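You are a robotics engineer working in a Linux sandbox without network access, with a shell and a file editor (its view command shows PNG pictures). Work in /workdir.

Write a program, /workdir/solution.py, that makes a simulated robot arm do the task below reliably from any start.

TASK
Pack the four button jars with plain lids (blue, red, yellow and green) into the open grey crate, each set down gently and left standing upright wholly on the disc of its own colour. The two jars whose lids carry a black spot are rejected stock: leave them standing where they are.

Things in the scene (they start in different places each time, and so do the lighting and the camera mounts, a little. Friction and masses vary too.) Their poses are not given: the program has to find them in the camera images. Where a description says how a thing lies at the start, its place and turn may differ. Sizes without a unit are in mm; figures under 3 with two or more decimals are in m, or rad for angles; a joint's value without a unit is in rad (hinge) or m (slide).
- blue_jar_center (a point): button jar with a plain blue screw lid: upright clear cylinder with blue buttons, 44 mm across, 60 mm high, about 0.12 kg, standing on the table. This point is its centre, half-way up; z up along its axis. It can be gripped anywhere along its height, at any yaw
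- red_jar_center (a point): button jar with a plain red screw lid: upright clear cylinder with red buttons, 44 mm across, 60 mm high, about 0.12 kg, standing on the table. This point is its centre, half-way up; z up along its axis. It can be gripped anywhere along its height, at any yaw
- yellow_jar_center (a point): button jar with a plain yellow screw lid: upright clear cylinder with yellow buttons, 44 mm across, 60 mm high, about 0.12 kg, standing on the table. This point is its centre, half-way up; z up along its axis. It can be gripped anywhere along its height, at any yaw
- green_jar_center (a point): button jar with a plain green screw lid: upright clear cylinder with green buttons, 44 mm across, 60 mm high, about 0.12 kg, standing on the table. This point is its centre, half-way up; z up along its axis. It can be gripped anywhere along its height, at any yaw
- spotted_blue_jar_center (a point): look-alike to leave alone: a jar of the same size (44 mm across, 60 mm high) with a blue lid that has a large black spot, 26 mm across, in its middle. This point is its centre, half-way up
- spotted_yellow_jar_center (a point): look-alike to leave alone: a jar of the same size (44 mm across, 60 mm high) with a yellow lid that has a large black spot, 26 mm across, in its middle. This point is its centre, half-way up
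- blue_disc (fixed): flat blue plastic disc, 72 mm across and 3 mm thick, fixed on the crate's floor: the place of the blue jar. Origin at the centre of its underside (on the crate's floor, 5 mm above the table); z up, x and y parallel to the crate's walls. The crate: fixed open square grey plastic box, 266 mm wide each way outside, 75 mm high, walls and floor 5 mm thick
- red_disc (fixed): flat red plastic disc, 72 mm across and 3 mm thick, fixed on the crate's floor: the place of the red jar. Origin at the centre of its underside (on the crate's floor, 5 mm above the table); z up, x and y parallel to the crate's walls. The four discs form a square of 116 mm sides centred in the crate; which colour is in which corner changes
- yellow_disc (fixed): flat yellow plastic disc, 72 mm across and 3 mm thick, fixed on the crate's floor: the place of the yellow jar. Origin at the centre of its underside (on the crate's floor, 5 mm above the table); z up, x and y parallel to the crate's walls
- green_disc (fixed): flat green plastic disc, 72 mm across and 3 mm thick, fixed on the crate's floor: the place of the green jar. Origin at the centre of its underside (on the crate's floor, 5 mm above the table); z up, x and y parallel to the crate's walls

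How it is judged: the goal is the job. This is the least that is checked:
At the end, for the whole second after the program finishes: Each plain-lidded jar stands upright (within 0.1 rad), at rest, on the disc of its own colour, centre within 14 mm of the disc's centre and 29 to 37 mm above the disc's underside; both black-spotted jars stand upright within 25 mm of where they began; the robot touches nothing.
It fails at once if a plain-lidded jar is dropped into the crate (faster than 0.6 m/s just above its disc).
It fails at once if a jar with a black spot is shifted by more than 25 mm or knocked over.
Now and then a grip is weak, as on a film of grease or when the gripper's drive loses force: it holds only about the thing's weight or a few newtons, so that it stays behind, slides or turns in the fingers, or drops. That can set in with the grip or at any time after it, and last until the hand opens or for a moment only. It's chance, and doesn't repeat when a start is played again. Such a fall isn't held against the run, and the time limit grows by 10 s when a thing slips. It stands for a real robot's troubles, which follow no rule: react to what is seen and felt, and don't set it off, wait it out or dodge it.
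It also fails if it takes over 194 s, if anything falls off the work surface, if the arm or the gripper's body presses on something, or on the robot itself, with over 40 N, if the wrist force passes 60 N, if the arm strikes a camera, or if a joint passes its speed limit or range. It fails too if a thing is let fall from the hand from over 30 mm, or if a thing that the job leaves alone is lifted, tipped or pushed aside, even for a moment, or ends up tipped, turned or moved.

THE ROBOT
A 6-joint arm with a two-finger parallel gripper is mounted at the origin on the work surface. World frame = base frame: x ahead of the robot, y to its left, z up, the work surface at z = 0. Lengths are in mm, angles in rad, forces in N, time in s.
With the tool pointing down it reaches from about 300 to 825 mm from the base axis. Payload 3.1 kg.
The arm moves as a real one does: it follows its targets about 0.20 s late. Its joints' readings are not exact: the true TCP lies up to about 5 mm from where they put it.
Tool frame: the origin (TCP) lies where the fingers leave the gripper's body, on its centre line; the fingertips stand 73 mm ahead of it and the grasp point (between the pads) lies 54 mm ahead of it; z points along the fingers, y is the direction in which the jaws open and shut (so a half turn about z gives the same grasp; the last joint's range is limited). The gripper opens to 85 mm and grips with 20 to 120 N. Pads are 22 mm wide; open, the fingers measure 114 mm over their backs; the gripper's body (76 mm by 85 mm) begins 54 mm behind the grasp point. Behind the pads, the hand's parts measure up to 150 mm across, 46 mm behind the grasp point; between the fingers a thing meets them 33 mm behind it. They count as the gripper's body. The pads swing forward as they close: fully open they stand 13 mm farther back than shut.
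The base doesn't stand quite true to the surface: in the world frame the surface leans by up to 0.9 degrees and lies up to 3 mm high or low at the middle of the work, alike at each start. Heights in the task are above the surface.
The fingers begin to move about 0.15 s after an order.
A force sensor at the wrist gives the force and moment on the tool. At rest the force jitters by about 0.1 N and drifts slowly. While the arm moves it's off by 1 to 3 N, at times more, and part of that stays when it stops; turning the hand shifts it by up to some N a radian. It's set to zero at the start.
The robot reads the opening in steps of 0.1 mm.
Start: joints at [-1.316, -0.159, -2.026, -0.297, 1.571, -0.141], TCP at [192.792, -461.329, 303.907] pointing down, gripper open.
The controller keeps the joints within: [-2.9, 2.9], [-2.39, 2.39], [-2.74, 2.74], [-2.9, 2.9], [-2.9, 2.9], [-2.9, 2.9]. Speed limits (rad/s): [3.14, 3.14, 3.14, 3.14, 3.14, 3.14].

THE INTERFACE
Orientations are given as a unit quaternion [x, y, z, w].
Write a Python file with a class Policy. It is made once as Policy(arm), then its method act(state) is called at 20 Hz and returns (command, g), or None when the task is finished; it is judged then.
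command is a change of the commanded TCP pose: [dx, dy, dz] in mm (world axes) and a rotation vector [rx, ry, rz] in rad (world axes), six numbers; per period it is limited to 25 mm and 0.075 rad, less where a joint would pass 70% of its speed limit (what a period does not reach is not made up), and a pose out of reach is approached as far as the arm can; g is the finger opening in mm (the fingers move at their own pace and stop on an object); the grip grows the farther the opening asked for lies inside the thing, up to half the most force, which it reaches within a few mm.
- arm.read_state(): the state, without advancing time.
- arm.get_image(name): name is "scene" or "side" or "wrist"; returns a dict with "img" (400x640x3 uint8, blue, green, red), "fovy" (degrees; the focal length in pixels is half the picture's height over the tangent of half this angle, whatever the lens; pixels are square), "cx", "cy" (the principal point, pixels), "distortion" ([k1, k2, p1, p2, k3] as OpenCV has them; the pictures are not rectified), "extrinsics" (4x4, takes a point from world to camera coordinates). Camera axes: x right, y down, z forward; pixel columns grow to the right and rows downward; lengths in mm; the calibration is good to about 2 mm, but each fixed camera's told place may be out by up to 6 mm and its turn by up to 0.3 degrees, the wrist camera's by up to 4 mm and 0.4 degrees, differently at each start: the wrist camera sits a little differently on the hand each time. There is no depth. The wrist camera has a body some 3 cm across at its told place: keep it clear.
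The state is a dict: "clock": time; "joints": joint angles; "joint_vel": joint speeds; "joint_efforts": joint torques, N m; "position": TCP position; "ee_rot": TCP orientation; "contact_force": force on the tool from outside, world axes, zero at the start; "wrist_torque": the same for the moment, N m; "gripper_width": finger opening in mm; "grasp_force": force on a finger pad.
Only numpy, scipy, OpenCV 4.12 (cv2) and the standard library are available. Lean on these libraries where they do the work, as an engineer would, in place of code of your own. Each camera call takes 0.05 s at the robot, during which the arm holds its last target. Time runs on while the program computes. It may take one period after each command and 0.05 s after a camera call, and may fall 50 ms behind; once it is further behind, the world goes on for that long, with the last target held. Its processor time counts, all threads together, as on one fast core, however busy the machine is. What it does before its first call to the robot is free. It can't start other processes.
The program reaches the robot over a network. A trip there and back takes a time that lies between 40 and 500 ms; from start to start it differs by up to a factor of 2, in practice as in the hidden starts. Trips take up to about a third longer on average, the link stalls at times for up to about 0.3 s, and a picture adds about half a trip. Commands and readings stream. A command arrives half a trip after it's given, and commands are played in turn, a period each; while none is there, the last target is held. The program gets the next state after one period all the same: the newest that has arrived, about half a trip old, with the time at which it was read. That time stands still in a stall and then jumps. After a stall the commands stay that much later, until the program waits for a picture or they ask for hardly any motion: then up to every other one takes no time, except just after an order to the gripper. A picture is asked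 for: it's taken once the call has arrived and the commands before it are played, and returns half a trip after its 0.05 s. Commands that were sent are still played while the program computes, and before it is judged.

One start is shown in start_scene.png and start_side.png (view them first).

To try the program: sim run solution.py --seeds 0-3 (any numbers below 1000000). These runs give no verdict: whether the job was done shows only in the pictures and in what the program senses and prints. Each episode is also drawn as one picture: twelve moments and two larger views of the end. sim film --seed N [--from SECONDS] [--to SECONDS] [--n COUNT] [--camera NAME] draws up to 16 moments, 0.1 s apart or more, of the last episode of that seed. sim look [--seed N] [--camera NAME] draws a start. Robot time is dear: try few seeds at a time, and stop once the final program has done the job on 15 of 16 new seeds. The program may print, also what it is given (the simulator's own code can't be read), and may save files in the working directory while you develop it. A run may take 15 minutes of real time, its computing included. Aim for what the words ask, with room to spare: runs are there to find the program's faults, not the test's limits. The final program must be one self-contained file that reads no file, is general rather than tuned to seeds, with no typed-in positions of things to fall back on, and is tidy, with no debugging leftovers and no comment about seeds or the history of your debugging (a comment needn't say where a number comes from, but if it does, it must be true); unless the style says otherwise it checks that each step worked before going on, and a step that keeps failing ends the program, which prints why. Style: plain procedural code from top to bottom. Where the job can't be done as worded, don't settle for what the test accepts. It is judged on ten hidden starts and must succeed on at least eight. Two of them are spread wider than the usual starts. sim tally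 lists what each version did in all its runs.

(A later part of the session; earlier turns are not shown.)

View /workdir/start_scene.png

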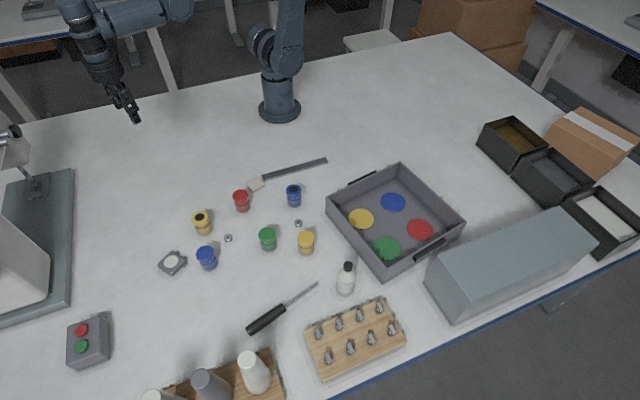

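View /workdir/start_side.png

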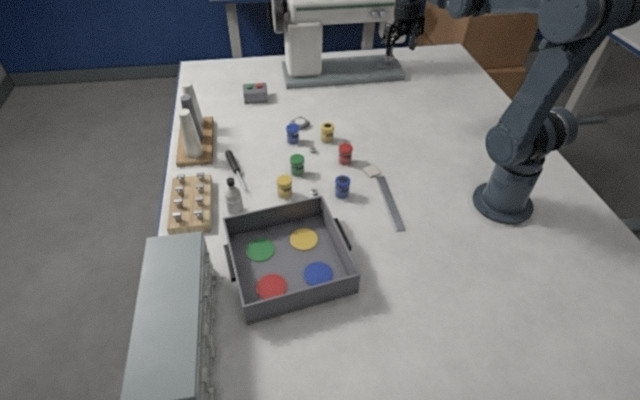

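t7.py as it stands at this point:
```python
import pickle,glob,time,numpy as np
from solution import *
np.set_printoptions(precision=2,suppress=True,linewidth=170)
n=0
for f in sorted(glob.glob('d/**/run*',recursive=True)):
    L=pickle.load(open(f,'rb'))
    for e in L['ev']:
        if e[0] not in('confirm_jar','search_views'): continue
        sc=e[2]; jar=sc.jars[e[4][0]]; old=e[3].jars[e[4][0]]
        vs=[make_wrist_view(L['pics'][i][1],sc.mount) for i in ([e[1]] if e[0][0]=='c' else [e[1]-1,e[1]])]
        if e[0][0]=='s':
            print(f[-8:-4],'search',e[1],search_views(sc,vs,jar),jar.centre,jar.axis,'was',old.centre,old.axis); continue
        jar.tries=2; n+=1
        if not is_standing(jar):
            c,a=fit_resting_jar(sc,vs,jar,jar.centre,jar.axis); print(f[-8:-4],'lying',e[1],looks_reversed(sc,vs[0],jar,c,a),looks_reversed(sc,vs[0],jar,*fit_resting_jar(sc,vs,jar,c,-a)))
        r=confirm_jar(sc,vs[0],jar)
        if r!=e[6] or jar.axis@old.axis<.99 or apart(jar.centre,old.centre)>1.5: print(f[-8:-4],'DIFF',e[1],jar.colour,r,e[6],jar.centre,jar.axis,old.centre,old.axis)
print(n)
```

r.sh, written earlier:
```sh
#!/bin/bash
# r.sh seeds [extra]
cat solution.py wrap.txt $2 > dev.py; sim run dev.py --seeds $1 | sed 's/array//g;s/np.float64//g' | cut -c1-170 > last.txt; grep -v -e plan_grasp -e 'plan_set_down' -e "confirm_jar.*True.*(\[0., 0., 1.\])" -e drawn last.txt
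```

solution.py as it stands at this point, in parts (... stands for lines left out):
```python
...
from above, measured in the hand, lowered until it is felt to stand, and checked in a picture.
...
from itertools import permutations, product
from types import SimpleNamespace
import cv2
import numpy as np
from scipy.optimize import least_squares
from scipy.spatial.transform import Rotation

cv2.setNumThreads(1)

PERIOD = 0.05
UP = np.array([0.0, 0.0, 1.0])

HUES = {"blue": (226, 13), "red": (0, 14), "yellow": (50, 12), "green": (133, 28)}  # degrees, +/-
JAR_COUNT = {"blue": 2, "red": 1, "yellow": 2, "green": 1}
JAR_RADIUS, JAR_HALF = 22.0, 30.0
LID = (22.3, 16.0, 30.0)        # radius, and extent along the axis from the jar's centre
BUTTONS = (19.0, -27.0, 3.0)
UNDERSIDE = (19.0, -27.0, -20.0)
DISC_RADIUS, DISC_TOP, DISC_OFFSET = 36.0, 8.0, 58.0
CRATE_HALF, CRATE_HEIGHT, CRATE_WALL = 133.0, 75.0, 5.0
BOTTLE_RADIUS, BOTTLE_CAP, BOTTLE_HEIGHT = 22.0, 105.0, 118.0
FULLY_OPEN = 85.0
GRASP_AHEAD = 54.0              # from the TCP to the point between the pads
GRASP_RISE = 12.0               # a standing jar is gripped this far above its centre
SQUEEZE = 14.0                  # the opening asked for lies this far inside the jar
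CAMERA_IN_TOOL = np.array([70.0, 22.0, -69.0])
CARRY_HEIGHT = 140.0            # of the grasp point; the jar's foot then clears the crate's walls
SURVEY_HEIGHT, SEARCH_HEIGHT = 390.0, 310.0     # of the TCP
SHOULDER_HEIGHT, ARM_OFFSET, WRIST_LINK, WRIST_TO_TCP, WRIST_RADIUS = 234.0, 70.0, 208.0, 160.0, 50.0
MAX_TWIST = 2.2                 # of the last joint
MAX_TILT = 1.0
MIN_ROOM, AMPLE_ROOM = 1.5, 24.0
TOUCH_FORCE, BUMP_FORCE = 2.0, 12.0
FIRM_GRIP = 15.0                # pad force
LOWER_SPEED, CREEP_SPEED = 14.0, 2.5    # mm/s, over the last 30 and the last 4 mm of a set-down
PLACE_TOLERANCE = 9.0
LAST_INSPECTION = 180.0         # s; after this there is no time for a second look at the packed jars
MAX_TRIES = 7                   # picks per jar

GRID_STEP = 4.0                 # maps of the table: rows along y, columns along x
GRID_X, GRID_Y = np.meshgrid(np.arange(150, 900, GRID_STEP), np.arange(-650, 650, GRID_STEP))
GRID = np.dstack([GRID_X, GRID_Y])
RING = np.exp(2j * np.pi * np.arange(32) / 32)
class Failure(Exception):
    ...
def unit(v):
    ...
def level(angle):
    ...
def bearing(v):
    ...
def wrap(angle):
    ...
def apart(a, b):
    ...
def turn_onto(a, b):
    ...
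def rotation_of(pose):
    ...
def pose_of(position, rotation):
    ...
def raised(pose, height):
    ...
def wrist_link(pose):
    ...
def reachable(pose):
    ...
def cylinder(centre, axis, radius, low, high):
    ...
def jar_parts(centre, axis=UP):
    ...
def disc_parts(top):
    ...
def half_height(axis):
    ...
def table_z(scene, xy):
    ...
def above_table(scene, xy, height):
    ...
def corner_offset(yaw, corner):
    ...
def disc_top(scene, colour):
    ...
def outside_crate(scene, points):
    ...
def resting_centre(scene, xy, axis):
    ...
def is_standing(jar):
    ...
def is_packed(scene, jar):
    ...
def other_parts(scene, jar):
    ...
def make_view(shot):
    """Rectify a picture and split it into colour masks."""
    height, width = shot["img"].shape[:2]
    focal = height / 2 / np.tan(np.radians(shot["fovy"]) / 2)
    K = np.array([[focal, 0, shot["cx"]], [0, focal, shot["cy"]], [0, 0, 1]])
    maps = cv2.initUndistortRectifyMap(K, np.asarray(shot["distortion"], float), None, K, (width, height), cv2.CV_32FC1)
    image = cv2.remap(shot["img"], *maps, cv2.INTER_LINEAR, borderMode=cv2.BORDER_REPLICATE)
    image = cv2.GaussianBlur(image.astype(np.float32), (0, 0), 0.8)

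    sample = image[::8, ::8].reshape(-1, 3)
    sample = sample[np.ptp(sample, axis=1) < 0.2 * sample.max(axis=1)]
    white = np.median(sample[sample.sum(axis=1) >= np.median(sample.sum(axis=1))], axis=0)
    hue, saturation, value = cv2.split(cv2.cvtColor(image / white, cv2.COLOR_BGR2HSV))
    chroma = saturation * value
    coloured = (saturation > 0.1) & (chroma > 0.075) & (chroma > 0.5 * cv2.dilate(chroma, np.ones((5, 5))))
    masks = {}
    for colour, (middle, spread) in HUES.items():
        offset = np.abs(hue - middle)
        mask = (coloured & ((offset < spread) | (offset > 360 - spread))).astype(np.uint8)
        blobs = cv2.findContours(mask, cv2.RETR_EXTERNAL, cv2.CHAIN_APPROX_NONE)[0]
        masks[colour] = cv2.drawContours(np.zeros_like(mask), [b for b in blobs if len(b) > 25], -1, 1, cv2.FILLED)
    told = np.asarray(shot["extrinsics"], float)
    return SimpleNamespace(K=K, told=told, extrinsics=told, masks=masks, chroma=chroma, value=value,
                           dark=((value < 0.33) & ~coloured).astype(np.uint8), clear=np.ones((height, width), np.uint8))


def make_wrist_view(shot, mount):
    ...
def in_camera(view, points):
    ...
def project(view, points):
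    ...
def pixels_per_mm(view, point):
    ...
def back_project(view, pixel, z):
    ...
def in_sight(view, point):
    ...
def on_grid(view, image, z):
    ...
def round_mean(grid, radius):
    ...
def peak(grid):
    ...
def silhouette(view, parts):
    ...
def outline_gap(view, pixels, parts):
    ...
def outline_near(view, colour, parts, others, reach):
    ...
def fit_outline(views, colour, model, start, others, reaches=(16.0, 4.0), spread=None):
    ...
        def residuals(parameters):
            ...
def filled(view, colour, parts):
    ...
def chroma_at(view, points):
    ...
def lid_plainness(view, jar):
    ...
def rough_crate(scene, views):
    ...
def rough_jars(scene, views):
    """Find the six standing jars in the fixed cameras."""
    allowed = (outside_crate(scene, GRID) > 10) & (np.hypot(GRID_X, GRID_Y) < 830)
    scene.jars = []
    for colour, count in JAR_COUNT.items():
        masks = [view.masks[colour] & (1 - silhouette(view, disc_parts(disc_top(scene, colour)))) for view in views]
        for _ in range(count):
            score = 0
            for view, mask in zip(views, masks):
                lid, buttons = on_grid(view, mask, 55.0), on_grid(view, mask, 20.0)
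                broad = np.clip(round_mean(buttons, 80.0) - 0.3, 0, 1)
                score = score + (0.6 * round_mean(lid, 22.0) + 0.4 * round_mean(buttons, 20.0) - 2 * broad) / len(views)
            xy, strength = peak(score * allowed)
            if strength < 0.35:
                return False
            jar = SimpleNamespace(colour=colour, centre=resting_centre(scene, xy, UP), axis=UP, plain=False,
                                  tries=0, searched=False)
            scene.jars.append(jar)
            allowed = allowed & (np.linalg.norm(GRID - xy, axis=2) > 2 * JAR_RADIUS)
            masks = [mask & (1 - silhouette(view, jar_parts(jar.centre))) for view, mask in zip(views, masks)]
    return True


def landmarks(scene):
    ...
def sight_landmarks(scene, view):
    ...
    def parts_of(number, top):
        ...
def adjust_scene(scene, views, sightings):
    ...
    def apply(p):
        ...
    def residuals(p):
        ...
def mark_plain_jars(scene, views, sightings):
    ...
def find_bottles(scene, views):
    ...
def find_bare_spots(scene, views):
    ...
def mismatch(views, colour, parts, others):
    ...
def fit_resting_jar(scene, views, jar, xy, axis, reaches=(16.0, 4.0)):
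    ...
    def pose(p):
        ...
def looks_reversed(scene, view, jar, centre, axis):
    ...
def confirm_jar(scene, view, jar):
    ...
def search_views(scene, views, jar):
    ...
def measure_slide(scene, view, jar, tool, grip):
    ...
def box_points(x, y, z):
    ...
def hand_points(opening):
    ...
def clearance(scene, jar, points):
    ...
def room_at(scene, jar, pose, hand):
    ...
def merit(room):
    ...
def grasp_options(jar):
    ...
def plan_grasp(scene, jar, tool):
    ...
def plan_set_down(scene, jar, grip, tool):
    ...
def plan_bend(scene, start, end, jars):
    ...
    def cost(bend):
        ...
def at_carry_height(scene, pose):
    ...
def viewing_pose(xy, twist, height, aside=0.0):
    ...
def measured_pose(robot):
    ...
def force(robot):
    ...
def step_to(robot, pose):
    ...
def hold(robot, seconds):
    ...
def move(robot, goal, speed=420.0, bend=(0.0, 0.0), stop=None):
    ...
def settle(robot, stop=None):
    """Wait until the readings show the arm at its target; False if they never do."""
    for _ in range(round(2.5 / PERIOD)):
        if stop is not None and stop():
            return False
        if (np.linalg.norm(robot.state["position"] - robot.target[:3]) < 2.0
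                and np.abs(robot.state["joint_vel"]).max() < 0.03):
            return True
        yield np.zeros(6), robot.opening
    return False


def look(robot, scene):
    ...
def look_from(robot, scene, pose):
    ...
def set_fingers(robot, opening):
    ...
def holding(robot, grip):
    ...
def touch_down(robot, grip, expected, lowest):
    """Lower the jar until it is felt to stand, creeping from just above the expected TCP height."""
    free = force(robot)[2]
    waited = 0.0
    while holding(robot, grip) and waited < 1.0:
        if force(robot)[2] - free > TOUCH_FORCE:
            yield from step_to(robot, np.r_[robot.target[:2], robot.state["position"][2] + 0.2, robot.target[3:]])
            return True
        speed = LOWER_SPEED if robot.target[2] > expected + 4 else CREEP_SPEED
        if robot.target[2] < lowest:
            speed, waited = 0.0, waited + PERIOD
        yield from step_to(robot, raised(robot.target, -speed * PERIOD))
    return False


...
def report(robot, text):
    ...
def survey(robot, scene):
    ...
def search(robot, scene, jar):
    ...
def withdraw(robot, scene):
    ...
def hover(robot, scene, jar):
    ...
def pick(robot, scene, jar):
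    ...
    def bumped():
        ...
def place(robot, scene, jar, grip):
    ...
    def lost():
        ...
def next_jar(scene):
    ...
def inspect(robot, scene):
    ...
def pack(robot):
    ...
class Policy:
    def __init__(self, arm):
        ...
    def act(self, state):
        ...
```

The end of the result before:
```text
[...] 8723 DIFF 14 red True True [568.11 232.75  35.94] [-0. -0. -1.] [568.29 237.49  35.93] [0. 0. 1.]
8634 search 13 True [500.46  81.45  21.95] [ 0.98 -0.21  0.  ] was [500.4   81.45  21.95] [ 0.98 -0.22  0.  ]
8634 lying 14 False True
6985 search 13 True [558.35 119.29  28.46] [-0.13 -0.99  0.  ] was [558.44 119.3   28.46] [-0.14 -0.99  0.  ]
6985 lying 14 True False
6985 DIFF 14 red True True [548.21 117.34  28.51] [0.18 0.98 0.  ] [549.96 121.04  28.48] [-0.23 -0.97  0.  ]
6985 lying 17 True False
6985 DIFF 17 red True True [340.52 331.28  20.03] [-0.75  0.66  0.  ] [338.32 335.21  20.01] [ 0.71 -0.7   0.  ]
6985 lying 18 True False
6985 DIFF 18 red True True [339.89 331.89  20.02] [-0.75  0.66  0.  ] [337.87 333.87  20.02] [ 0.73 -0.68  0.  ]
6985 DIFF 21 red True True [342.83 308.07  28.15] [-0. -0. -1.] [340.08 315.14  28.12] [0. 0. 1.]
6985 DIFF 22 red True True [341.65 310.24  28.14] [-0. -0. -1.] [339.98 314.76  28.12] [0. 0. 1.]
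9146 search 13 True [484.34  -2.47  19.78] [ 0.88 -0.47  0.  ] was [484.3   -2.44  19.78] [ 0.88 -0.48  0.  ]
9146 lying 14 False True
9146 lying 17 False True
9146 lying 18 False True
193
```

```bash
cd /workdir; python3 - <<'E'
s=open('solution.py').read()
def rep(a,b):
    global s
    assert s.count(a)==1,(a,s.count(a)); s=s.replace(a,b)
rep('''        if force(robot)[2] - free > TOUCH_FORCE:
''','''        early = robot.state["position"][2] > expected + 5       # up there, sensor noise must not pass for a touch
        if force(robot)[2] - free > (3 * TOUCH_FORCE if early else TOUCH_FORCE):
''')
rep("= 14.0, 2.5","= 12.0, 2.5")
rep("robot.target[:3]) < 2.0","robot.target[:3]) < 3.0")
open('solution.py','w').write(s)
E
mkdir -p d/fix; cat > snap.py <<'E'
import pickle,time,os
class Policy:
    def __init__(s,arm): s.a=arm
    def act(s,st):
        pickle.dump([s.a.get_image(n) for n in('scene','side')],open(f'd/fix/{time.time_ns()}.pkl','wb'))
E
sim run snap.py --seeds 100-135 | tail -1
cat > t8.py <<'E'
import pickle,glob,numpy as np,solution
from solution import *
np.set_printoptions(precision=2,suppress=True,linewidth=170)
pk=solution.peak; sc_=[]
def peak2(g):
    r=pk(g); sc_.append(r[1]); return r
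solution.peak=peak2
out=[]
for f in sorted(glob.glob('d/fix/*')):
    P=pickle.load(open(f,'rb')); vs=[make_view(p) for p in P]; sc=SimpleNamespace(plane=np.zeros(3),mount=np.eye(4),bottles=[])
    sc_.clear(); a=rough_crate(sc,vs); c=max(sc_); sc_.clear(); b=rough_jars(sc,vs)
    J=np.array([j.centre for j in sc.jars]); g=[plan_grasp(sc,j,np.zeros(6)) for j in sc.jars]
    print(a,b,round(c,2),np.array(sc_),sc.crate[:2],'r',np.hypot(*J[:,:2].T).min().round(),np.hypot(*J[:,:2].T).max().round(),'gap',min(apart(p,q) for i,p in enumerate(J) for q in J[:i]).round(),outside_crate(sc,J).min().round(),'room',min(round(x.room) if x else -1 for x in g))
    o=P[0]['img'].copy()
    for q in sum([jar_parts(j.centre)[:1] for j in sc.jars]+[disc_parts(disc_top(sc,c)) for c in HUES],[]): cv2.polylines(o,[cv2.convexHull(project(vs[0],q).astype(np.int32))],True,(255,0,255),1)
    out.append(o[120:330,150:480])
cv2.imwrite('m.png',np.vstack([np.hstack(out[i:i+6]) for i in range(0,36,6)]))
E
python3 t8.py
```

View /workdir/m.png

```text
36 run
True True 0.95 [0.98 0.96 0.96 0.98 0.98 0.92] [586. 222.] r 505.0 699.0 gap 102.0 90.0 room 24
True True 0.93 [0.92 0.93 0.95 0.98 0.96 0.88] [534. 222.] r 488.0 671.0 gap 74.0 163.0 room 24
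True True 0.89 [0.97 0.91 0.94 0.98 0.97 0.86] [498.  90.] r 490.0 693.0 gap 87.0 76.0 room 28
True True 0.86 [0.88 0.83 0.89 0.96 0.95 0.72] [498. 150.] r 487.0 720.0 gap 84.0 125.0 room 26
True True 0.84 [0.93 0.91 0.94 0.98 0.96 0.85] [462. 206.] r 462.0 738.0 gap 76.0 163.0 room 24
True True 0.9 [0.96 0.88 0.95 0.99 0.87 0.9 ] [614. 202.] r 520.0 665.0 gap 80.0 180.0 room 27
True True 0.94 [0.93 0.92 0.93 0.98 0.95 0.9 ] [558. 214.] r 451.0 700.0 gap 77.0 187.0 room 23
True True 0.93 [0.99 0.96 0.95 0.98 0.94 0.94] [498. 258.] r 501.0 692.0 gap 74.0 251.0 room 25
True True 0.9 [0.96 0.91 0.93 0.96 0.96 0.87] [566. 250.] r 474.0 714.0 gap 91.0 163.0 room 30
True True 0.89 [0.92 0.86 0.9  0.93 0.89 0.8 ] [646.  82.] r 456.0 684.0 gap 76.0 151.0 room 24
True True 0.93 [0.95 0.94 0.88 0.99 0.97 0.85] [590. 254.] r 442.0 710.0 gap 82.0 132.0 room 26
True True 0.88 [0.94 0.89 0.93 0.95 0.95 0.74] [570.  70.] r 445.0 730.0 gap 84.0 64.0 room 25
True True 0.91 [0.92 0.92 0.93 0.97 0.95 0.66] [586. 206.] r 552.0 711.0 gap 71.0 159.0 room 25
True True 0.89 [0.99 0.96 0.93 0.98 0.91 0.95] [410. 302.] r 426.0 728.0 gap 81.0 175.0 room 27
True True 0.9 [0.98 0.95 0.96 0.99 0.99 0.96] [522. 294.] r 500.0 665.0 gap 91.0 163.0 room 26
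True True 0.89 [0.98 0.96 0.95 0.98 0.97 0.89] [578. 270.] r 420.0 657.0 gap 96.0 212.0 room 24
True True 0.85 [0.92 0.87 0.87 0.98 0.93 0.84] [458. 194.] r 446.0 713.0 gap 92.0 62.0 room 26
True True 0.95 [0.97 0.95 0.97 0.99 0.97 0.92] [506. 122.] r 468.0 701.0 gap 80.0 75.0 room 28
True True 0.88 [0.98 0.97 0.95 0.96 0.88 0.92] [438. 270.] r 522.0 719.0 gap 100.0 226.0 room 26
True True 0.88 [0.96 0.84 0.95 0.97 0.81 0.86] [494.  50.] r 457.0 718.0 gap 93.0 51.0 room 24
True True 0.93 [0.97 0.95 0.98 0.98 0.98 0.46] [550. 150.] r 461.0 698.0 gap 116.0 113.0 room 45
True True 0.91 [0.97 0.96 0.98 1.   0.97 0.92] [510. 170.] r 480.0 707.0 gap 97.0 96.0 room 37
True True 0.93 [0.97 0.94 0.95 0.98 0.97 0.95] [602. 234.] r 514.0 665.0 gap 86.0 95.0 room 24
True True 0.92 [0.95 0.94 0.94 0.98 0.77 0.9 ] [538. 166.] r 476.0 702.0 gap 77.0 143.0 room 25
True True 0.81 [0.89 0.88 0.94 0.98 0.96 0.79] [586. 146.] r 486.0 697.0 gap 99.0 142.0 room 24
True True 0.91 [0.99 0.97 0.97 0.98 0.98 0.9 ] [510. 242.] r 421.0 702.0 gap 78.0 162.0 room 23
True True 0.88 [0.96 0.95 0.89 0.98 0.97 0.93] [522. 346.] r 434.0 700.0 gap 73.0 295.0 room 16
True True 0.87 [0.96 0.95 0.93 0.97 0.96 0.89] [478. 194.] r 461.0 687.0 gap 90.0 130.0 room 37
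True True 0.93 [0.97 0.93 0.95 0.97 0.98 0.93] [534. 154.] r 455.0 720.0 gap 77.0 87.0 room 25
True True 0.89 [0.95 0.93 0.95 0.98 0.8  0.9 ] [482. 178.] r 495.0 649.0 gap 77.0 87.0 room 25
True True 0.93 [0.9  0.82 0.92 0.98 0.97 0.79] [494.  54.] r 446.0 629.0 gap 75.0 52.0 room 19
True True 0.92 [0.94 0.87 0.94 0.97 0.96 0.69] [534. 258.] r 425.0 712.0 gap 130.0 201.0 room 41
True True 0.93 [0.98 0.97 0.98 0.99 0.98 0.97] [542. 270.] r 470.0 690.0 gap 102.0 159.0 room 30
True True 0.87 [0.95 0.92 0.91 0.98 0.94 0.9 ] [514. 166.] r 492.0 691.0 gap 80.0 102.0 room 25
True True 0.83 [0.98 0.96 0.93 0.96 0.68 0.91] [598. 110.] r 441.0 760.0 gap 91.0 62.0 room 25
True True 0.88 [0.94 0.93 0.98 0.98 0.89 0.94] [610. 142.] r 488.0 707.0 gap 77.0 65.0 room 25
```

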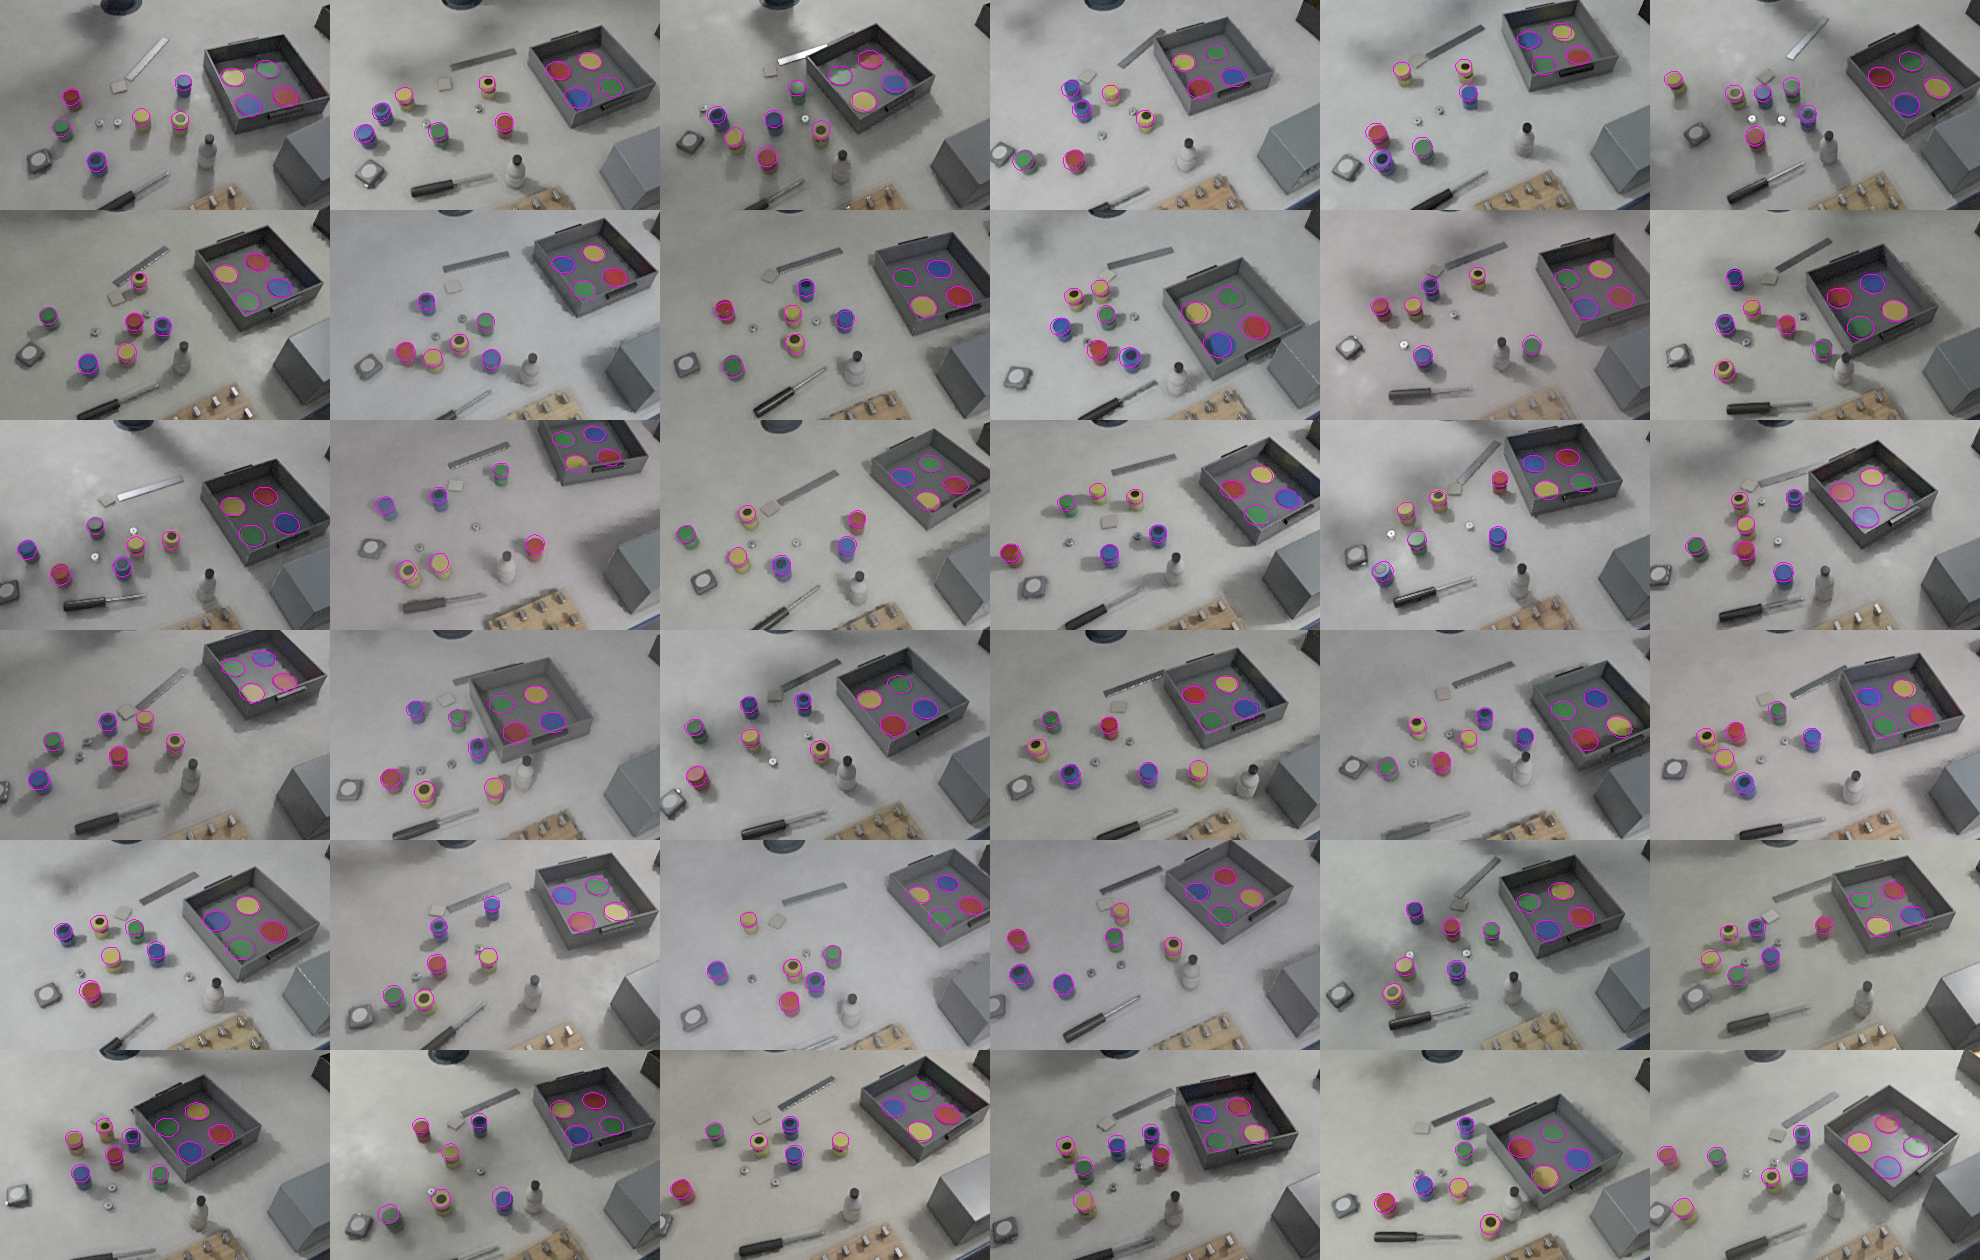

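```bash
cd /workdir; for s in $(seq 100 135); do p=$(sim look --seed $s | awk '{print $2}'); mv $p d/look_$s.png; done; python3 - <<'E'
import pickle,glob,numpy as np,cv2
from solution import *
K={s:cv2.GaussianBlur(cv2.imread(f'd/look_{s}.png'),(0,0),2).astype(float) for s in range(100,136)}
F=sorted(glob.glob('d/fix/*'))
m=[]
for i,f in enumerate(F):
    P=pickle.load(open(f,'rb')); a=cv2.GaussianBlur(P[0]['img'],(0,0),2); m.append(min(K,key=lambda s:np.abs(K[s]-a).mean()))
print(list(enumerate(m)))
P=pickle.load(open(F[20],'rb')); o=[]
for p in P:
    v=make_view(p); im=p['img'].copy(); cv2.drawContours(im,cv2.findContours(v.masks['green'],0,1)[0],-1,(255,0,255),1); o.append(im)
cv2.imwrite('m.png',cv2.resize(np.hstack([o[0][150:300,130:330],o[1][70:220,240:440]]),None,fx=4,fy=4))
E
```

View /workdir/m.png

```text
[(0, 100), (1, 101), (2, 103), (3, 102), (4, 104), (5, 107), (6, 106), (7, 105), (8, 108), (9, 110), (10, 109), (11, 111), (12, 113), (13, 112), (14, 115), (15, 114), (16, 119), (17, 116), (18, 118), (19, 117), (20, 120), (21, 123), (22, 121), (23, 122), (24, 124), (25, 125), (26, 127), (27, 126), (28, 128), (29, 130), (30, 129), (31, 131), (32, 132), (33, 133), (34, 134), (35, 135)]
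```

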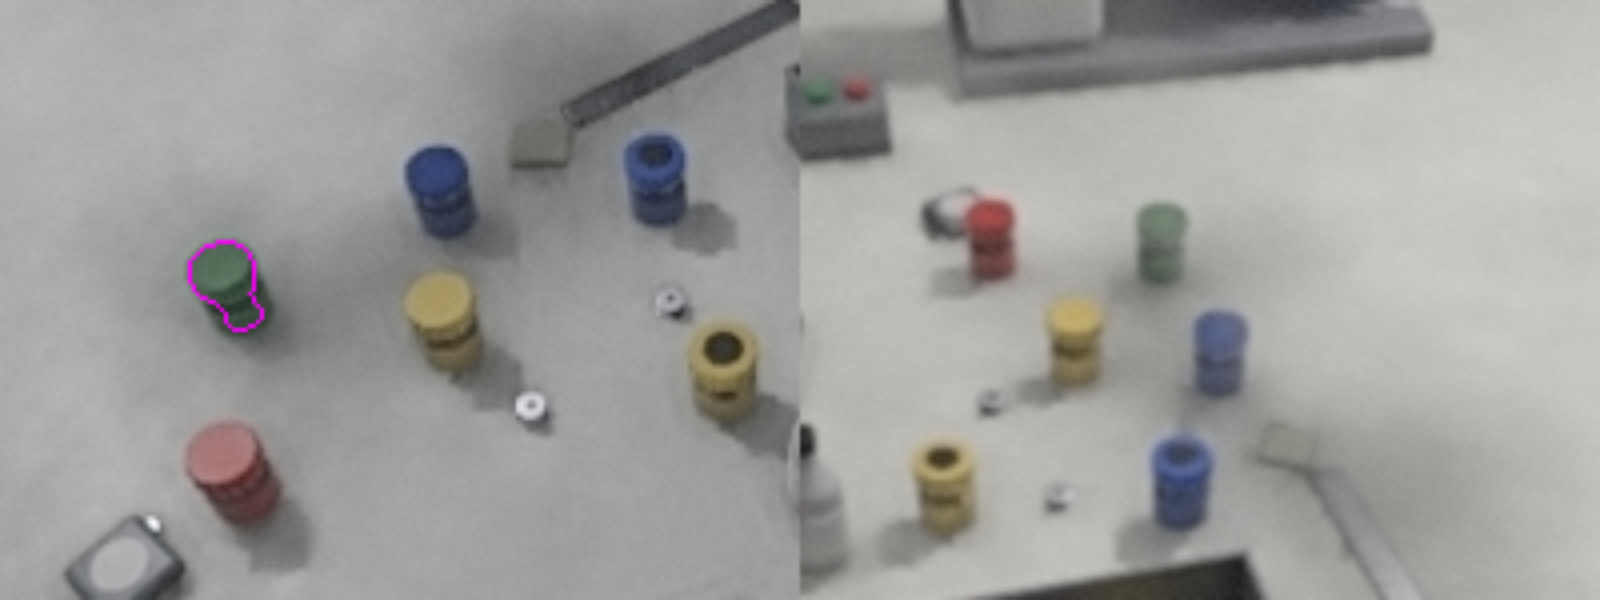

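```bash
cd /workdir; python3 - <<'E'
s=open('solution.py').read()
def rep(a,b):
    global s
    assert s.count(a)==1,(a,s.count(a)); s=s.replace(a,b)
rep('JAR_COUNT =','LEAST_CHROMA = {"blue": 0.07, "red": 0.06, "yellow": 0.075, "green": 0.045}      # with the table\'s white as 1\nJAR_COUNT =')
rep("coloured = (saturation > 0.1) & (chroma > 0.075) & (chroma > 0.5 * cv2.dilate(chroma, np.ones((5, 5))))","coloured = (saturation > 0.08) & (chroma > 0.5 * cv2.dilate(chroma, np.ones((5, 5))))")
rep("mask = (coloured & ((offset < spread) | (offset > 360 - spread))).astype(np.uint8)","mask = (coloured & (chroma > LEAST_CHROMA[colour]) & (np.minimum(offset, 360 - offset) < spread)).astype(np.uint8)")
rep("((value < 0.33) & ~coloured)","((value < 0.33) & (chroma < 0.075))")
rep("strength < 0.35","strength < 0.28")
open('solution.py','w').write(s)
E
python3 t8.py | awk '{print $1,$2,$3,$4,$5,$6,$7,$8,$9}' | sort -k9 | head -5; python3 t7.py | grep -v lying; mv d/run* d/old; ./r.sh 109,111,117,120,123,129,134,127
```

```text
True True 0.93 [0.97 0.96 0.98 0.98 0.98 0.49]
True True 0.88 [0.94 0.89 0.93 0.96 0.95 0.78]
True True 0.93 [0.9 0.83 0.94 0.99 0.97 0.81]
True True 0.86 [0.89 0.84 0.91 0.96 0.95 0.86]
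True True 0.85 [0.93 0.87 0.87 0.98 0.93 0.87]
2583 search 17 True [ 513.36 -339.75   31.74] [0. 0. 1.] was [ 513.36 -339.74   31.74] [0. 0. 1.]
6754 search 9 True [499.71 -33.99  27.57] [0. 0. 1.] was [499.71 -33.99  27.57] [0. 0. 1.]
6754 DIFF 14 blue True True [ 545.31 -161.41   28.09] [0. 0. 1.] [ 546.62 -160.48   28.07] [0. 0. 1.]
5849 search 13 True [560.74 278.34  27.92] [ 0.97 -0.24  0.  ] was [561.21 279.41  27.92] [ 0.99 -0.14  0.  ]
5849 search 15 True [547.38 303.1   27.87] [ 0.03 -1.    0.  ] was [547.47 303.08  27.87] [ 0.03 -1.    0.  ]
1476 search 13 True [589.5  199.66  25.43] [-0.17  0.98  0.  ] was [590.31 199.09  25.43] [-0.18  0.98  0.  ]
8723 search 13 True [568.82 232.1   35.94] [-0. -0. -1.] was [565.35 233.4   35.95] [0. 0. 1.]
8723 DIFF 14 red True True [568.26 232.95  35.94] [-0. -0. -1.] [568.29 237.49  35.93] [0. 0. 1.]
8634 search 13 True [500.46  81.45  21.95] [ 0.98 -0.21  0.  ] was [500.4   81.45  21.95] [ 0.98 -0.22  0.  ]
6985 search 13 True [558.09 119.13  28.47] [-0.12 -0.99  0.  ] was [558.44 119.3   28.46] [-0.14 -0.99  0.  ]
6985 DIFF 14 red True True [548.21 117.34  28.51] [0.18 0.98 0.  ] [549.96 121.04  28.48] [-0.23 -0.97  0.  ]
6985 DIFF 17 red True True [340.35 331.03  20.03] [-0.75  0.67  0.  ] [338.32 335.21  20.01] [ 0.71 -0.7   0.  ]
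6985 DIFF 18 red True True [339.9  331.77  20.03] [-0.75  0.67  0.  ] [337.87 333.87  20.02] [ 0.73 -0.68  0.  ]
6985 DIFF 21 red True True [342.81 308.06  28.15] [-0. -0. -1.] [340.08 315.14  28.12] [0. 0. 1.]
6985 DIFF 22 red True True [341.61 310.44  28.14] [-0. -0. -1.] [339.98 314.76  28.12] [0. 0. 1.]
9146 search 13 True [484.34  -2.47  19.78] [ 0.88 -0.47  0.  ] was [484.3   -2.44  19.78] [ 0.88 -0.48  0.  ]
193
seed 109: ran (193.63 s, 3.15 s of it while the program computed)
  peaks (forces smoothed over 0.04 s; joint_speed as a share of its limit): {'wrist_N': 9.13, 'joint_speed': 0.49}
  printed:
    [12.9] adjust_scene 5 (([ 3.81, -3.2 ,  0.1 ]), ([-1.69, -0.58, -0.21]), ([586.32, 248.95,   1.5 ]), [6, 4, 4, 5])
    [12.9] find_bottles 5 [([ 686.  , -269.09]), ([ 699.21, -103.98])]
    20 s: the grip did not hold the yellow jar
    22 s: looking for the yellow jar
    [26.2] search_views 8 ('yellow', True, ([ 469.82, -267.2 ,   29.05]), ([0., 0., 1.]))
    [34.0] measure_slide 10 (0, 42.9, 60.8)
    [39.8] measure_slide 11 (0, 42.9, 60.9)
    [45.8] touch True -3.3 [-0.61 -1.05  1.91]
    [57.7] measure_slide 14 (0, 42.9, 60.9)
    [64.1] measure_slide 15 (0, 42.9, 60.9)
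    [70.8] touch True -5.0 [-1.23 -0.94  4.  ]
    [81.4] measure_slide 18 (0, 42.8, 60.9)
    [85.3] measure_slide 19 (0, 42.8, 60.9)
    [89.2] touch True 1.5 [-0.73 -0.7   1.97]
    100 s: the grip did not hold the blue jar
    101 s: looking for the blue jar
    [106.0] search_views 24 ('blue', True, ([ 627.07, -288.07,   28.19]), ([0., 0., 1.]))
    114 s: the grip did not hold the blue jar
    115 s: looking for the blue jar
    [119.4] search_views 28 ('blue', True, ([ 626.53, -286.53,   28.19]), ([0., 0., 1.]))
    [127.5] measure_slide 30 (0, 42.8, 61.1)
    [132.8] measure_slide 31 (0, 42.8, 60.9)
    [138.2] touch True -2.5 [-0.62 -0.75  1.85]
    [140.8] confirm_jar 32 ('blue', False, ([639.82, 186.78,  35.11]), ([0., 0., 1.]), (0.0))
    141 s: looking for the blue jar
    [145.5] search_views 34 ('blue', True, ([642.5 , 184.43,  27.1 ]), ([0.49, 0.87, 0.  ]))
    [149.0] confirm_jar 35 ('blue', False, ([642.5 , 184.43,  27.1 ]), ([0.49, 0.87, 0.  ]), (3.6))
    149 s: looking for the blue jar
    [153.6] search_views 37 ('blue', True, ([644.19, 189.43,  27.08]), ([-0.8,  0.6,  0. ]))
    [157.5] confirm_jar 38 ('blue', True, ([645.33, 189.17,  27.07]), ([-0.76,  0.65,  0.  ]), (6.0))
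    [163.1] measure_slide 39 (0, 42.9, 60.8)
    [168.0] measure_slide 40 (0, 42.9, 60.8)
    [171.5] touch True 2.3 [-0.31 -0.98  2.05]
    [174.3] confirm_jar 41 ('blue', True, ([342.29, 407.57,  20.36]), ([-0.62,  0.78,  0.  ]), (370.5))
    [177.1] confirm_jar 42 ('blue', True, ([340.97, 415.48,  20.35]), ([ 0.48, -0.87,  0.  ]), (376.3))
    [181.2] confirm_jar 43 ('blue', True, ([334.68, 417.25,  20.39]), ([-0.49,  0.87,  0.  ]), (382.4))
    [184.8] confirm_jar 44 ('blue', True, ([345.2 , 416.72,  20.33]), ([ 0.08, -1.  ,  0.  ]), (373.7))
    185 s: looking for the blue jar
    [190.7] search_views 46 ('blue', True, ([339.76, 408.04,  28.38]), ([0., 0., 1.]))
    d/run_23178726.pkl
seed 111: ran (157.33 s, 3.52 s of it while the program computed)
  peaks (forces smoothed over 0.04 s; joint_speed as a share of its limit): {'wrist_N': 10.24, 'joint_speed': 0.45}
  printed:
    [12.1] adjust_scene 5 (([ 1.84, -0.49, -0.47]), ([ 0.65, -2.74, -0.02]), ([564.7 ,  71.84,   0.06]), [7, 4, 5, 6])
    [12.1] find_bottles 5 [([ 682.8, -579.6]), ([751.87, -89.19])]
    [20.1] measure_slide 7 (0, 42.8, 61.1)
    [24.8] measure_slide 8 (0, 42.8, 60.9)
    [29.5] touch True -0.5 [-3.63  1.59  2.09]
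    [40.9] measure_slide 11 (0, 42.8, 60.9)
    [45.5] measure_slide 12 (0, 42.8, 60.9)
    [50.3] touch True -0.5 [-3.82  1.57  2.18]
    [61.4] measure_slide 15 (0, 42.8, 61.2)
    [64.6] measure_slide 16 (0, 42.8, 61.1)
    [69.8] touch True -1.4 [-3.81  1.88  2.83]
    [80.5] measure_slide 19 (0, 42.8, 61.1)
    [85.5] measure_slide 20 (0, 42.8, 60.9)
    [90.2] touch True -0.4 [-0.72  0.23  2.19]
    [92.9] confirm_jar 21 ('green', False, ([626.23,  17.61,  35.19]), ([0., 0., 1.]), (0.0))
    93 s: looking for the green jar
    [97.5] search_views 23 ('green', True, ([627.94,  16.47,  27.14]), ([0.68, 0.74, 0.  ]))
    [101.1] confirm_jar 24 ('green', False, ([627.94,  16.47,  27.14]), ([0.68, 0.74, 0.  ]), (2.1))
    101 s: looking for the green jar
    [105.8] search_views 26 ('green', True, ([629.9 ,  18.85,  27.09]), ([-0.71,  0.71,  0.  ]))
    [110.3] confirm_jar 27 ('green', False, ([629.9 ,  18.85,  27.09]), ([-0.71,  0.71,  0.  ]), (3.9))
    110 s: looking for the green jar
    [115.2] search_views 29 ('green', True, ([628.  ,  15.99,  27.14]), ([0.68, 0.73, 0.  ]))
    [118.8] confirm_jar 30 ('green', True, ([630.14,  19.07,  27.08]), ([-0.58, -0.82,  0.  ]), (4.2))
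    122 s: the grip did not hold the green jar
    124 s: looking for the green jar
    [128.7] search_views 32 ('green', True, ([628.92,  20.49,  27.12]), ([-0.72,  0.69,  0.  ]))
    [133.2] confirm_jar 33 ('green', False, ([628.92,  20.49,  27.12]), ([-0.72,  0.69,  0.  ]), (3.9))
    133 s: looking for the green jar
    [138.0] search_views 35 ('green', True, ([627.07,  18.13,  27.17]), ([0.7 , 0.72, 0.  ]))
    [141.3] confirm_jar 36 ('green', False, ([627.07,  18.13,  27.17]), ([0.7 , 0.72, 0.  ]), (1.0))
    141 s: looking for the green jar
    [146.2] search_views 38 ('green', True, ([629.29,  20.49,  27.11]), ([-0.7 ,  0.72,  0.  ]))
    [150.6] confirm_jar 39 ('green', False, ([629.29,  20.49,  27.11]), ([-0.7 ,  0.72,  0.  ]), (4.2))
    151 s: looking for the green jar
    [155.4] search_views 41 ('green', True, ([627.27,  17.83,  27.16]), ([0.69, 0.72, 0.  ]))
    155 s: stopped: the green jar is not on its disc after 7 tries
    d/run_23137246.pkl
seed 117: ran (104.38 s, 0.29 s of it while the program computed)
  peaks (forces smoothed over 0.04 s; joint_speed as a share of its limit): {'wrist_N': 10.06, 'joint_speed': 0.46}
  printed:
    [12.6] adjust_scene 5 (([ 1.5 , -3.43,  0.18]), ([-2.49, -2.2 , -0.  ]), ([495.77,  50.09,   1.52]), [8, 4, 7, 7])
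    [12.6] find_bottles 5 [([698.97, -60.  ])]
    [21.3] measure_slide 7 (0, 42.9, 60.9)
    [25.9] measure_slide 8 (0, 42.9, 60.8)
    [31.6] touch True -2.7 [-2.14  7.9   2.68]
    [43.1] measure_slide 11 (0, 42.9, 61.1)
    [48.0] measure_slide 12 (0, 42.9, 61.0)
    [53.0] touch True -1.0 [-2.26  8.06  1.29]
    [64.6] measure_slide 15 (0, 42.9, 61.0)
    [67.7] measure_slide 16 (0, 42.9, 61.0)
    [72.5] touch True -0.6 [-1.21  7.83  1.21]
    [84.1] measure_slide 19 (0, 42.9, 61.2)
    [88.8] measure_slide 20 (0, 42.9, 61.0)
    [94.2] touch True -1.9 [-1.5   7.98  2.09]
    [100.1] confirm_jar 22 ('yellow', False, ([443.48, 111.95,  36.75]), ([0., 0., 1.]), (2.6))
    103 s: packed; mm off centre: blue 2.0, red 1.7, yellow 3.7, green 1.1
    d/run_23100133.pkl
seed 120: ran (102.71 s, 0.21 s of it while the program computed)
  peaks (forces smoothed over 0.04 s; joint_speed as a share of its limit): {'wrist_N': 8.1, 'joint_speed': 0.45}
  printed:
    [12.0] adjust_scene 5 (([-1.29, -2.09,  0.14]), ([-1.63, -0.52, -0.7 ]), ([547.16, 153.12,   0.06]), [5, 5, 4, 5])
    [12.0] find_bottles 5 [([ 713.05, -104.93])]
    [19.8] measure_slide 7 (0, 42.9, 60.9)
    [25.3] measure_slide 8 (0, 42.9, 60.9)
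    [30.8] touch True -2.1 [-2.05 -0.99  2.4 ]
    [42.5] measure_slide 11 (0, 42.9, 61.0)
    [48.7] measure_slide 12 (0, 42.9, 60.9)
    [53.2] touch True -0.4 [-1.84 -0.96  1.88]
    [64.6] measure_slide 15 (0, 42.8, 61.0)
    [70.0] measure_slide 16 (0, 42.8, 61.0)
    [74.5] touch True -0.0 [-1.85 -0.88  1.34]
    [85.1] measure_slide 19 (0, 42.8, 61.1)
    [89.5] measure_slide 20 (0, 42.8, 61.0)
    [93.8] touch True 0.7 [-1.86 -0.8   1.96]
    [98.7] confirm_jar 22 ('green', False, ([486.81, 207.89,  34.99]), ([0., 0., 1.]), (1.1))
    101 s: packed; mm off centre: blue 1.7, red 3.4, yellow 0.3, green 0.8
    d/run_23100414.pkl
seed 123: ran (98.51 s, 0.27 s of it while the program computed)
  peaks (forces smoothed over 0.04 s; joint_speed as a share of its limit): {'wrist_N': 9.13, 'joint_speed': 0.43}
  printed:
    [11.9] adjust_scene 5 (([ 0.05, -0.69,  0.27]), ([-1.2 , -0.79, -0.04]), ([508.67, 169.53,   1.5 ]), [5, 4, 5, 4])
    [11.9] find_bottles 5 [([792.64,  49.58])]
    [19.8] measure_slide 7 (0, 42.8, 61.2)
    [24.0] measure_slide 8 (0, 42.8, 61.1)
    [28.3] touch True 0.6 [-2.1  -3.41  2.19]
    [38.9] measure_slide 11 (0, 42.8, 61.2)
    [43.2] measure_slide 12 (0, 42.8, 61.1)
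    [48.3] touch True -1.5 [-2.25 -3.14  1.24]
    [59.5] measure_slide 15 (0, 42.9, 61.2)
    [64.6] measure_slide 16 (0, 42.9, 60.9)
    [70.5] touch True -3.6 [-1.73 -3.04  1.29]
    [80.9] measure_slide 19 (0, 42.9, 61.0)
    [84.7] measure_slide 20 (0, 42.9, 61.0)
    [89.6] touch True -1.3 [-2.34 -3.22  1.82]
    [94.6] confirm_jar 22 ('yellow', False, ([456.56, 232.05,  37.05]), ([0., 0., 1.]), (1.6))
    97 s: packed; mm off centre: blue 1.9, red 1.3, yellow 1.8, green 1.5
    d/run_23170230.pkl
seed 129: ran (96.96 s, 0.3 s of it while the program computed)
  peaks (forces smoothed over 0.04 s; joint_speed as a share of its limit): {'wrist_N': 8.6, 'joint_speed': 0.46}
  printed:
    [11.4] adjust_scene 5 (([-0.03,  0.29,  0.6 ]), ([-1.52, -2.02,  0.1 ]), ([492.36,  60.84,   0.16]), [9, 6, 6, 6])
    [11.4] find_bottles 5 [([758., -76.])]
    [19.4] measure_slide 7 (0, 42.9, 60.9)
    [23.7] measure_slide 8 (0, 42.9, 61.0)
    [28.9] touch True -2.0 [0.31 0.94 1.72]
    [39.8] measure_slide 11 (0, 42.9, 61.0)
    [44.8] measure_slide 12 (0, 42.9, 61.0)
    [50.2] touch True -2.5 [0.46 0.99 1.4 ]
    [60.6] measure_slide 15 (0, 42.9, 60.9)
    [63.8] measure_slide 16 (0, 42.9, 60.9)
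    [68.6] touch True -0.8 [0.35 1.3  2.63]
    [78.8] measure_slide 19 (0, 43.0, 52.1)
    [82.7] measure_slide 20 (0, 43.0, 52.7)
    [87.9] touch True -2.0 [0.82 1.55 1.41]
    [93.0] confirm_jar 22 ('red', False, ([542.21, 126.38,  35.76]), ([0., 0., 1.]), (2.2))
    95 s: packed; mm off centre: blue 1.4, red 1.8, yellow 2.2, green 1.3
    d/run_23170946.pkl
seed 134: ran (122.27 s, 3.76 s of it while the program computed)
  peaks (forces smoothed over 0.04 s; joint_speed as a share of its limit): {'wrist_N': 31.06, 'joint_speed': 0.47}
  printed:
    [13.3] adjust_scene 5 (([-0.35, -3.38, -0.  ]), ([-1.52, -1.38,  0.36]), ([597.78, 110.95,   0.11]), [5, 6, 6, 6])
    [13.3] find_bottles 5 [([ 859.04, -417.07]), ([722.42, -71.79])]
    [22.0] measure_slide 7 (0, 42.9, 61.2)
    [27.0] measure_slide 8 (0, 42.9, 61.0)
    [33.3] touch True -4.2 [0.91 4.57 1.71]
    [36.5] confirm_jar 9 ('blue', False, ([649.03, 174.99,  35.04]), ([0., 0., 1.]), (0.0))
    36 s: looking for the blue jar
    [41.6] search_views 11 ('blue', True, ([636.28, 189.49,  27.27]), ([ 0.01, -1.  ,  0.  ]))
    [45.5] confirm_jar 12 ('blue', False, ([636.28, 189.49,  27.27]), ([ 0.01, -1.  ,  0.  ]), (19.3))
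    45 s: looking for the blue jar
    [51.6] search_views 14 ('blue', True, ([622.41, 186.94,  27.45]), ([ 0.11, -0.99,  0.  ]))
    [54.9] confirm_jar 15 ('blue', True, ([608.33, 175.5 ,  27.61]), ([0.56, 0.83, 0.  ]), (40.7))
    [58.2] confirm_jar 16 ('blue', False, ([608.33, 175.5 ,  27.61]), ([0.56, 0.83, 0.  ]), (40.7))
    58 s: looking for the blue jar
    [63.5] search_views 18 ('blue', True, ([627.62, 182.81,  35.37]), ([0., 0., 1.]))
    [66.4] confirm_jar 19 ('blue', False, ([627.62, 182.81,  35.37]), ([0., 0., 1.]), (22.8))
    68 s: the hand did not get down to the blue jar
    69 s: looking for the blue jar
    [74.7] search_views 21 ('blue', True, ([635.04, 187.04,  35.28]), ([0., 0., 1.]))
    [77.4] confirm_jar 22 ('blue', False, ([635.04, 187.04,  35.28]), ([0., 0., 1.]), (18.5))
    [83.3] measure_slide 23 (0, 41.3, 60.1)
    [86.4] measure_slide 24 (0, 41.3, 60.1)
    [90.6] touch True 1.3 [0.7  4.83 1.69]
    [93.6] confirm_jar 25 ('blue', False, ([649.03, 174.99,  35.04]), ([0., 0., 1.]), (0.0))
    94 s: looking for the blue jar
    [98.6] search_views 27 ('blue', True, ([638.27, 155.87,  27.12]), ([-0.64,  0.77,  0.  ]))
    [102.0] confirm_jar 28 ('blue', True, ([636.85, 163.93,  27.17]), ([ 0.81, -0.59,  0.  ]), (16.5))
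    [106.9] confirm_jar 29 ('blue', False, ([636.85, 163.93,  27.17]), ([ 0.81, -0.59,  0.  ]), (16.5))
    107 s: looking for the blue jar
    [112.0] search_views 31 ('blue', True, ([647.58, 156.97,  27.  ]), ([0.85, 0.53, 0.  ]))
    [115.0] confirm_jar 32 ('blue', False, ([647.58, 156.97,  27.  ]), ([0.85, 0.53, 0.  ]), (18.1))
    115 s: looking for the blue jar
    [120.2] search_views 34 ('blue', True, ([639.98, 161.15,  27.12]), ([-0.53,  0.85,  0.  ]))
    120 s: stopped: the blue jar is not on its disc after 7 tries
    d/run_23224511.pkl
seed 127: ran (107.37 s, 0.28 s of it while the program computed)
  peaks (forces smoothed over 0.04 s; joint_speed as a share of its limit): {'wrist_N': 8.03, 'joint_speed': 0.47}
  printed:
    [13.3] adjust_scene 5 (([-1.72, -0.87,  0.89]), ([-3.57, -0.15, -0.41]), ([525.8 , 344.4 ,   0.04]), [5, 4, 4, 3])
    [13.3] find_bottles 5 [([ 746., -116.]), ([484.46, 503.77])]
    [21.4] measure_slide 7 (0, 42.8, 60.9)
    [27.4] measure_slide 8 (0, 42.8, 61.0)
    [32.2] touch True -0.8 [-1.41 -1.25  1.98]
    [44.2] measure_slide 11 (0, 42.9, 61.0)
    [50.9] measure_slide 12 (0, 42.9, 61.0)
    [56.1] touch True -1.9 [-1.22 -1.15  1.14]
    [67.0] measure_slide 15 (0, 42.9, 60.9)
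    [71.2] measure_slide 16 (0, 42.9, 60.9)
    [76.1] touch True -1.0 [-1.48 -0.84  1.83]
    [87.5] measure_slide 19 (0, 42.9, 60.9)
    [92.8] measure_slide 20 (0, 42.9, 60.9)
    [98.5] touch True -2.9 [-1.46 -1.05  1.99]
    [103.6] confirm_jar 22 ('red', False, ([581.66, 403.64,  32.66]), ([0., 0., 1.]), (1.3))
    [103.6] confirm_jar 22 ('green', False, ([586.84, 287.45,  33.12]), ([0., 0., 1.]), (1.6))
    106 s: packed; mm off centre: blue 1.2, red 2.8, yellow 1.4, green 2.0
    d/run_23245110.pkl
8 run
```

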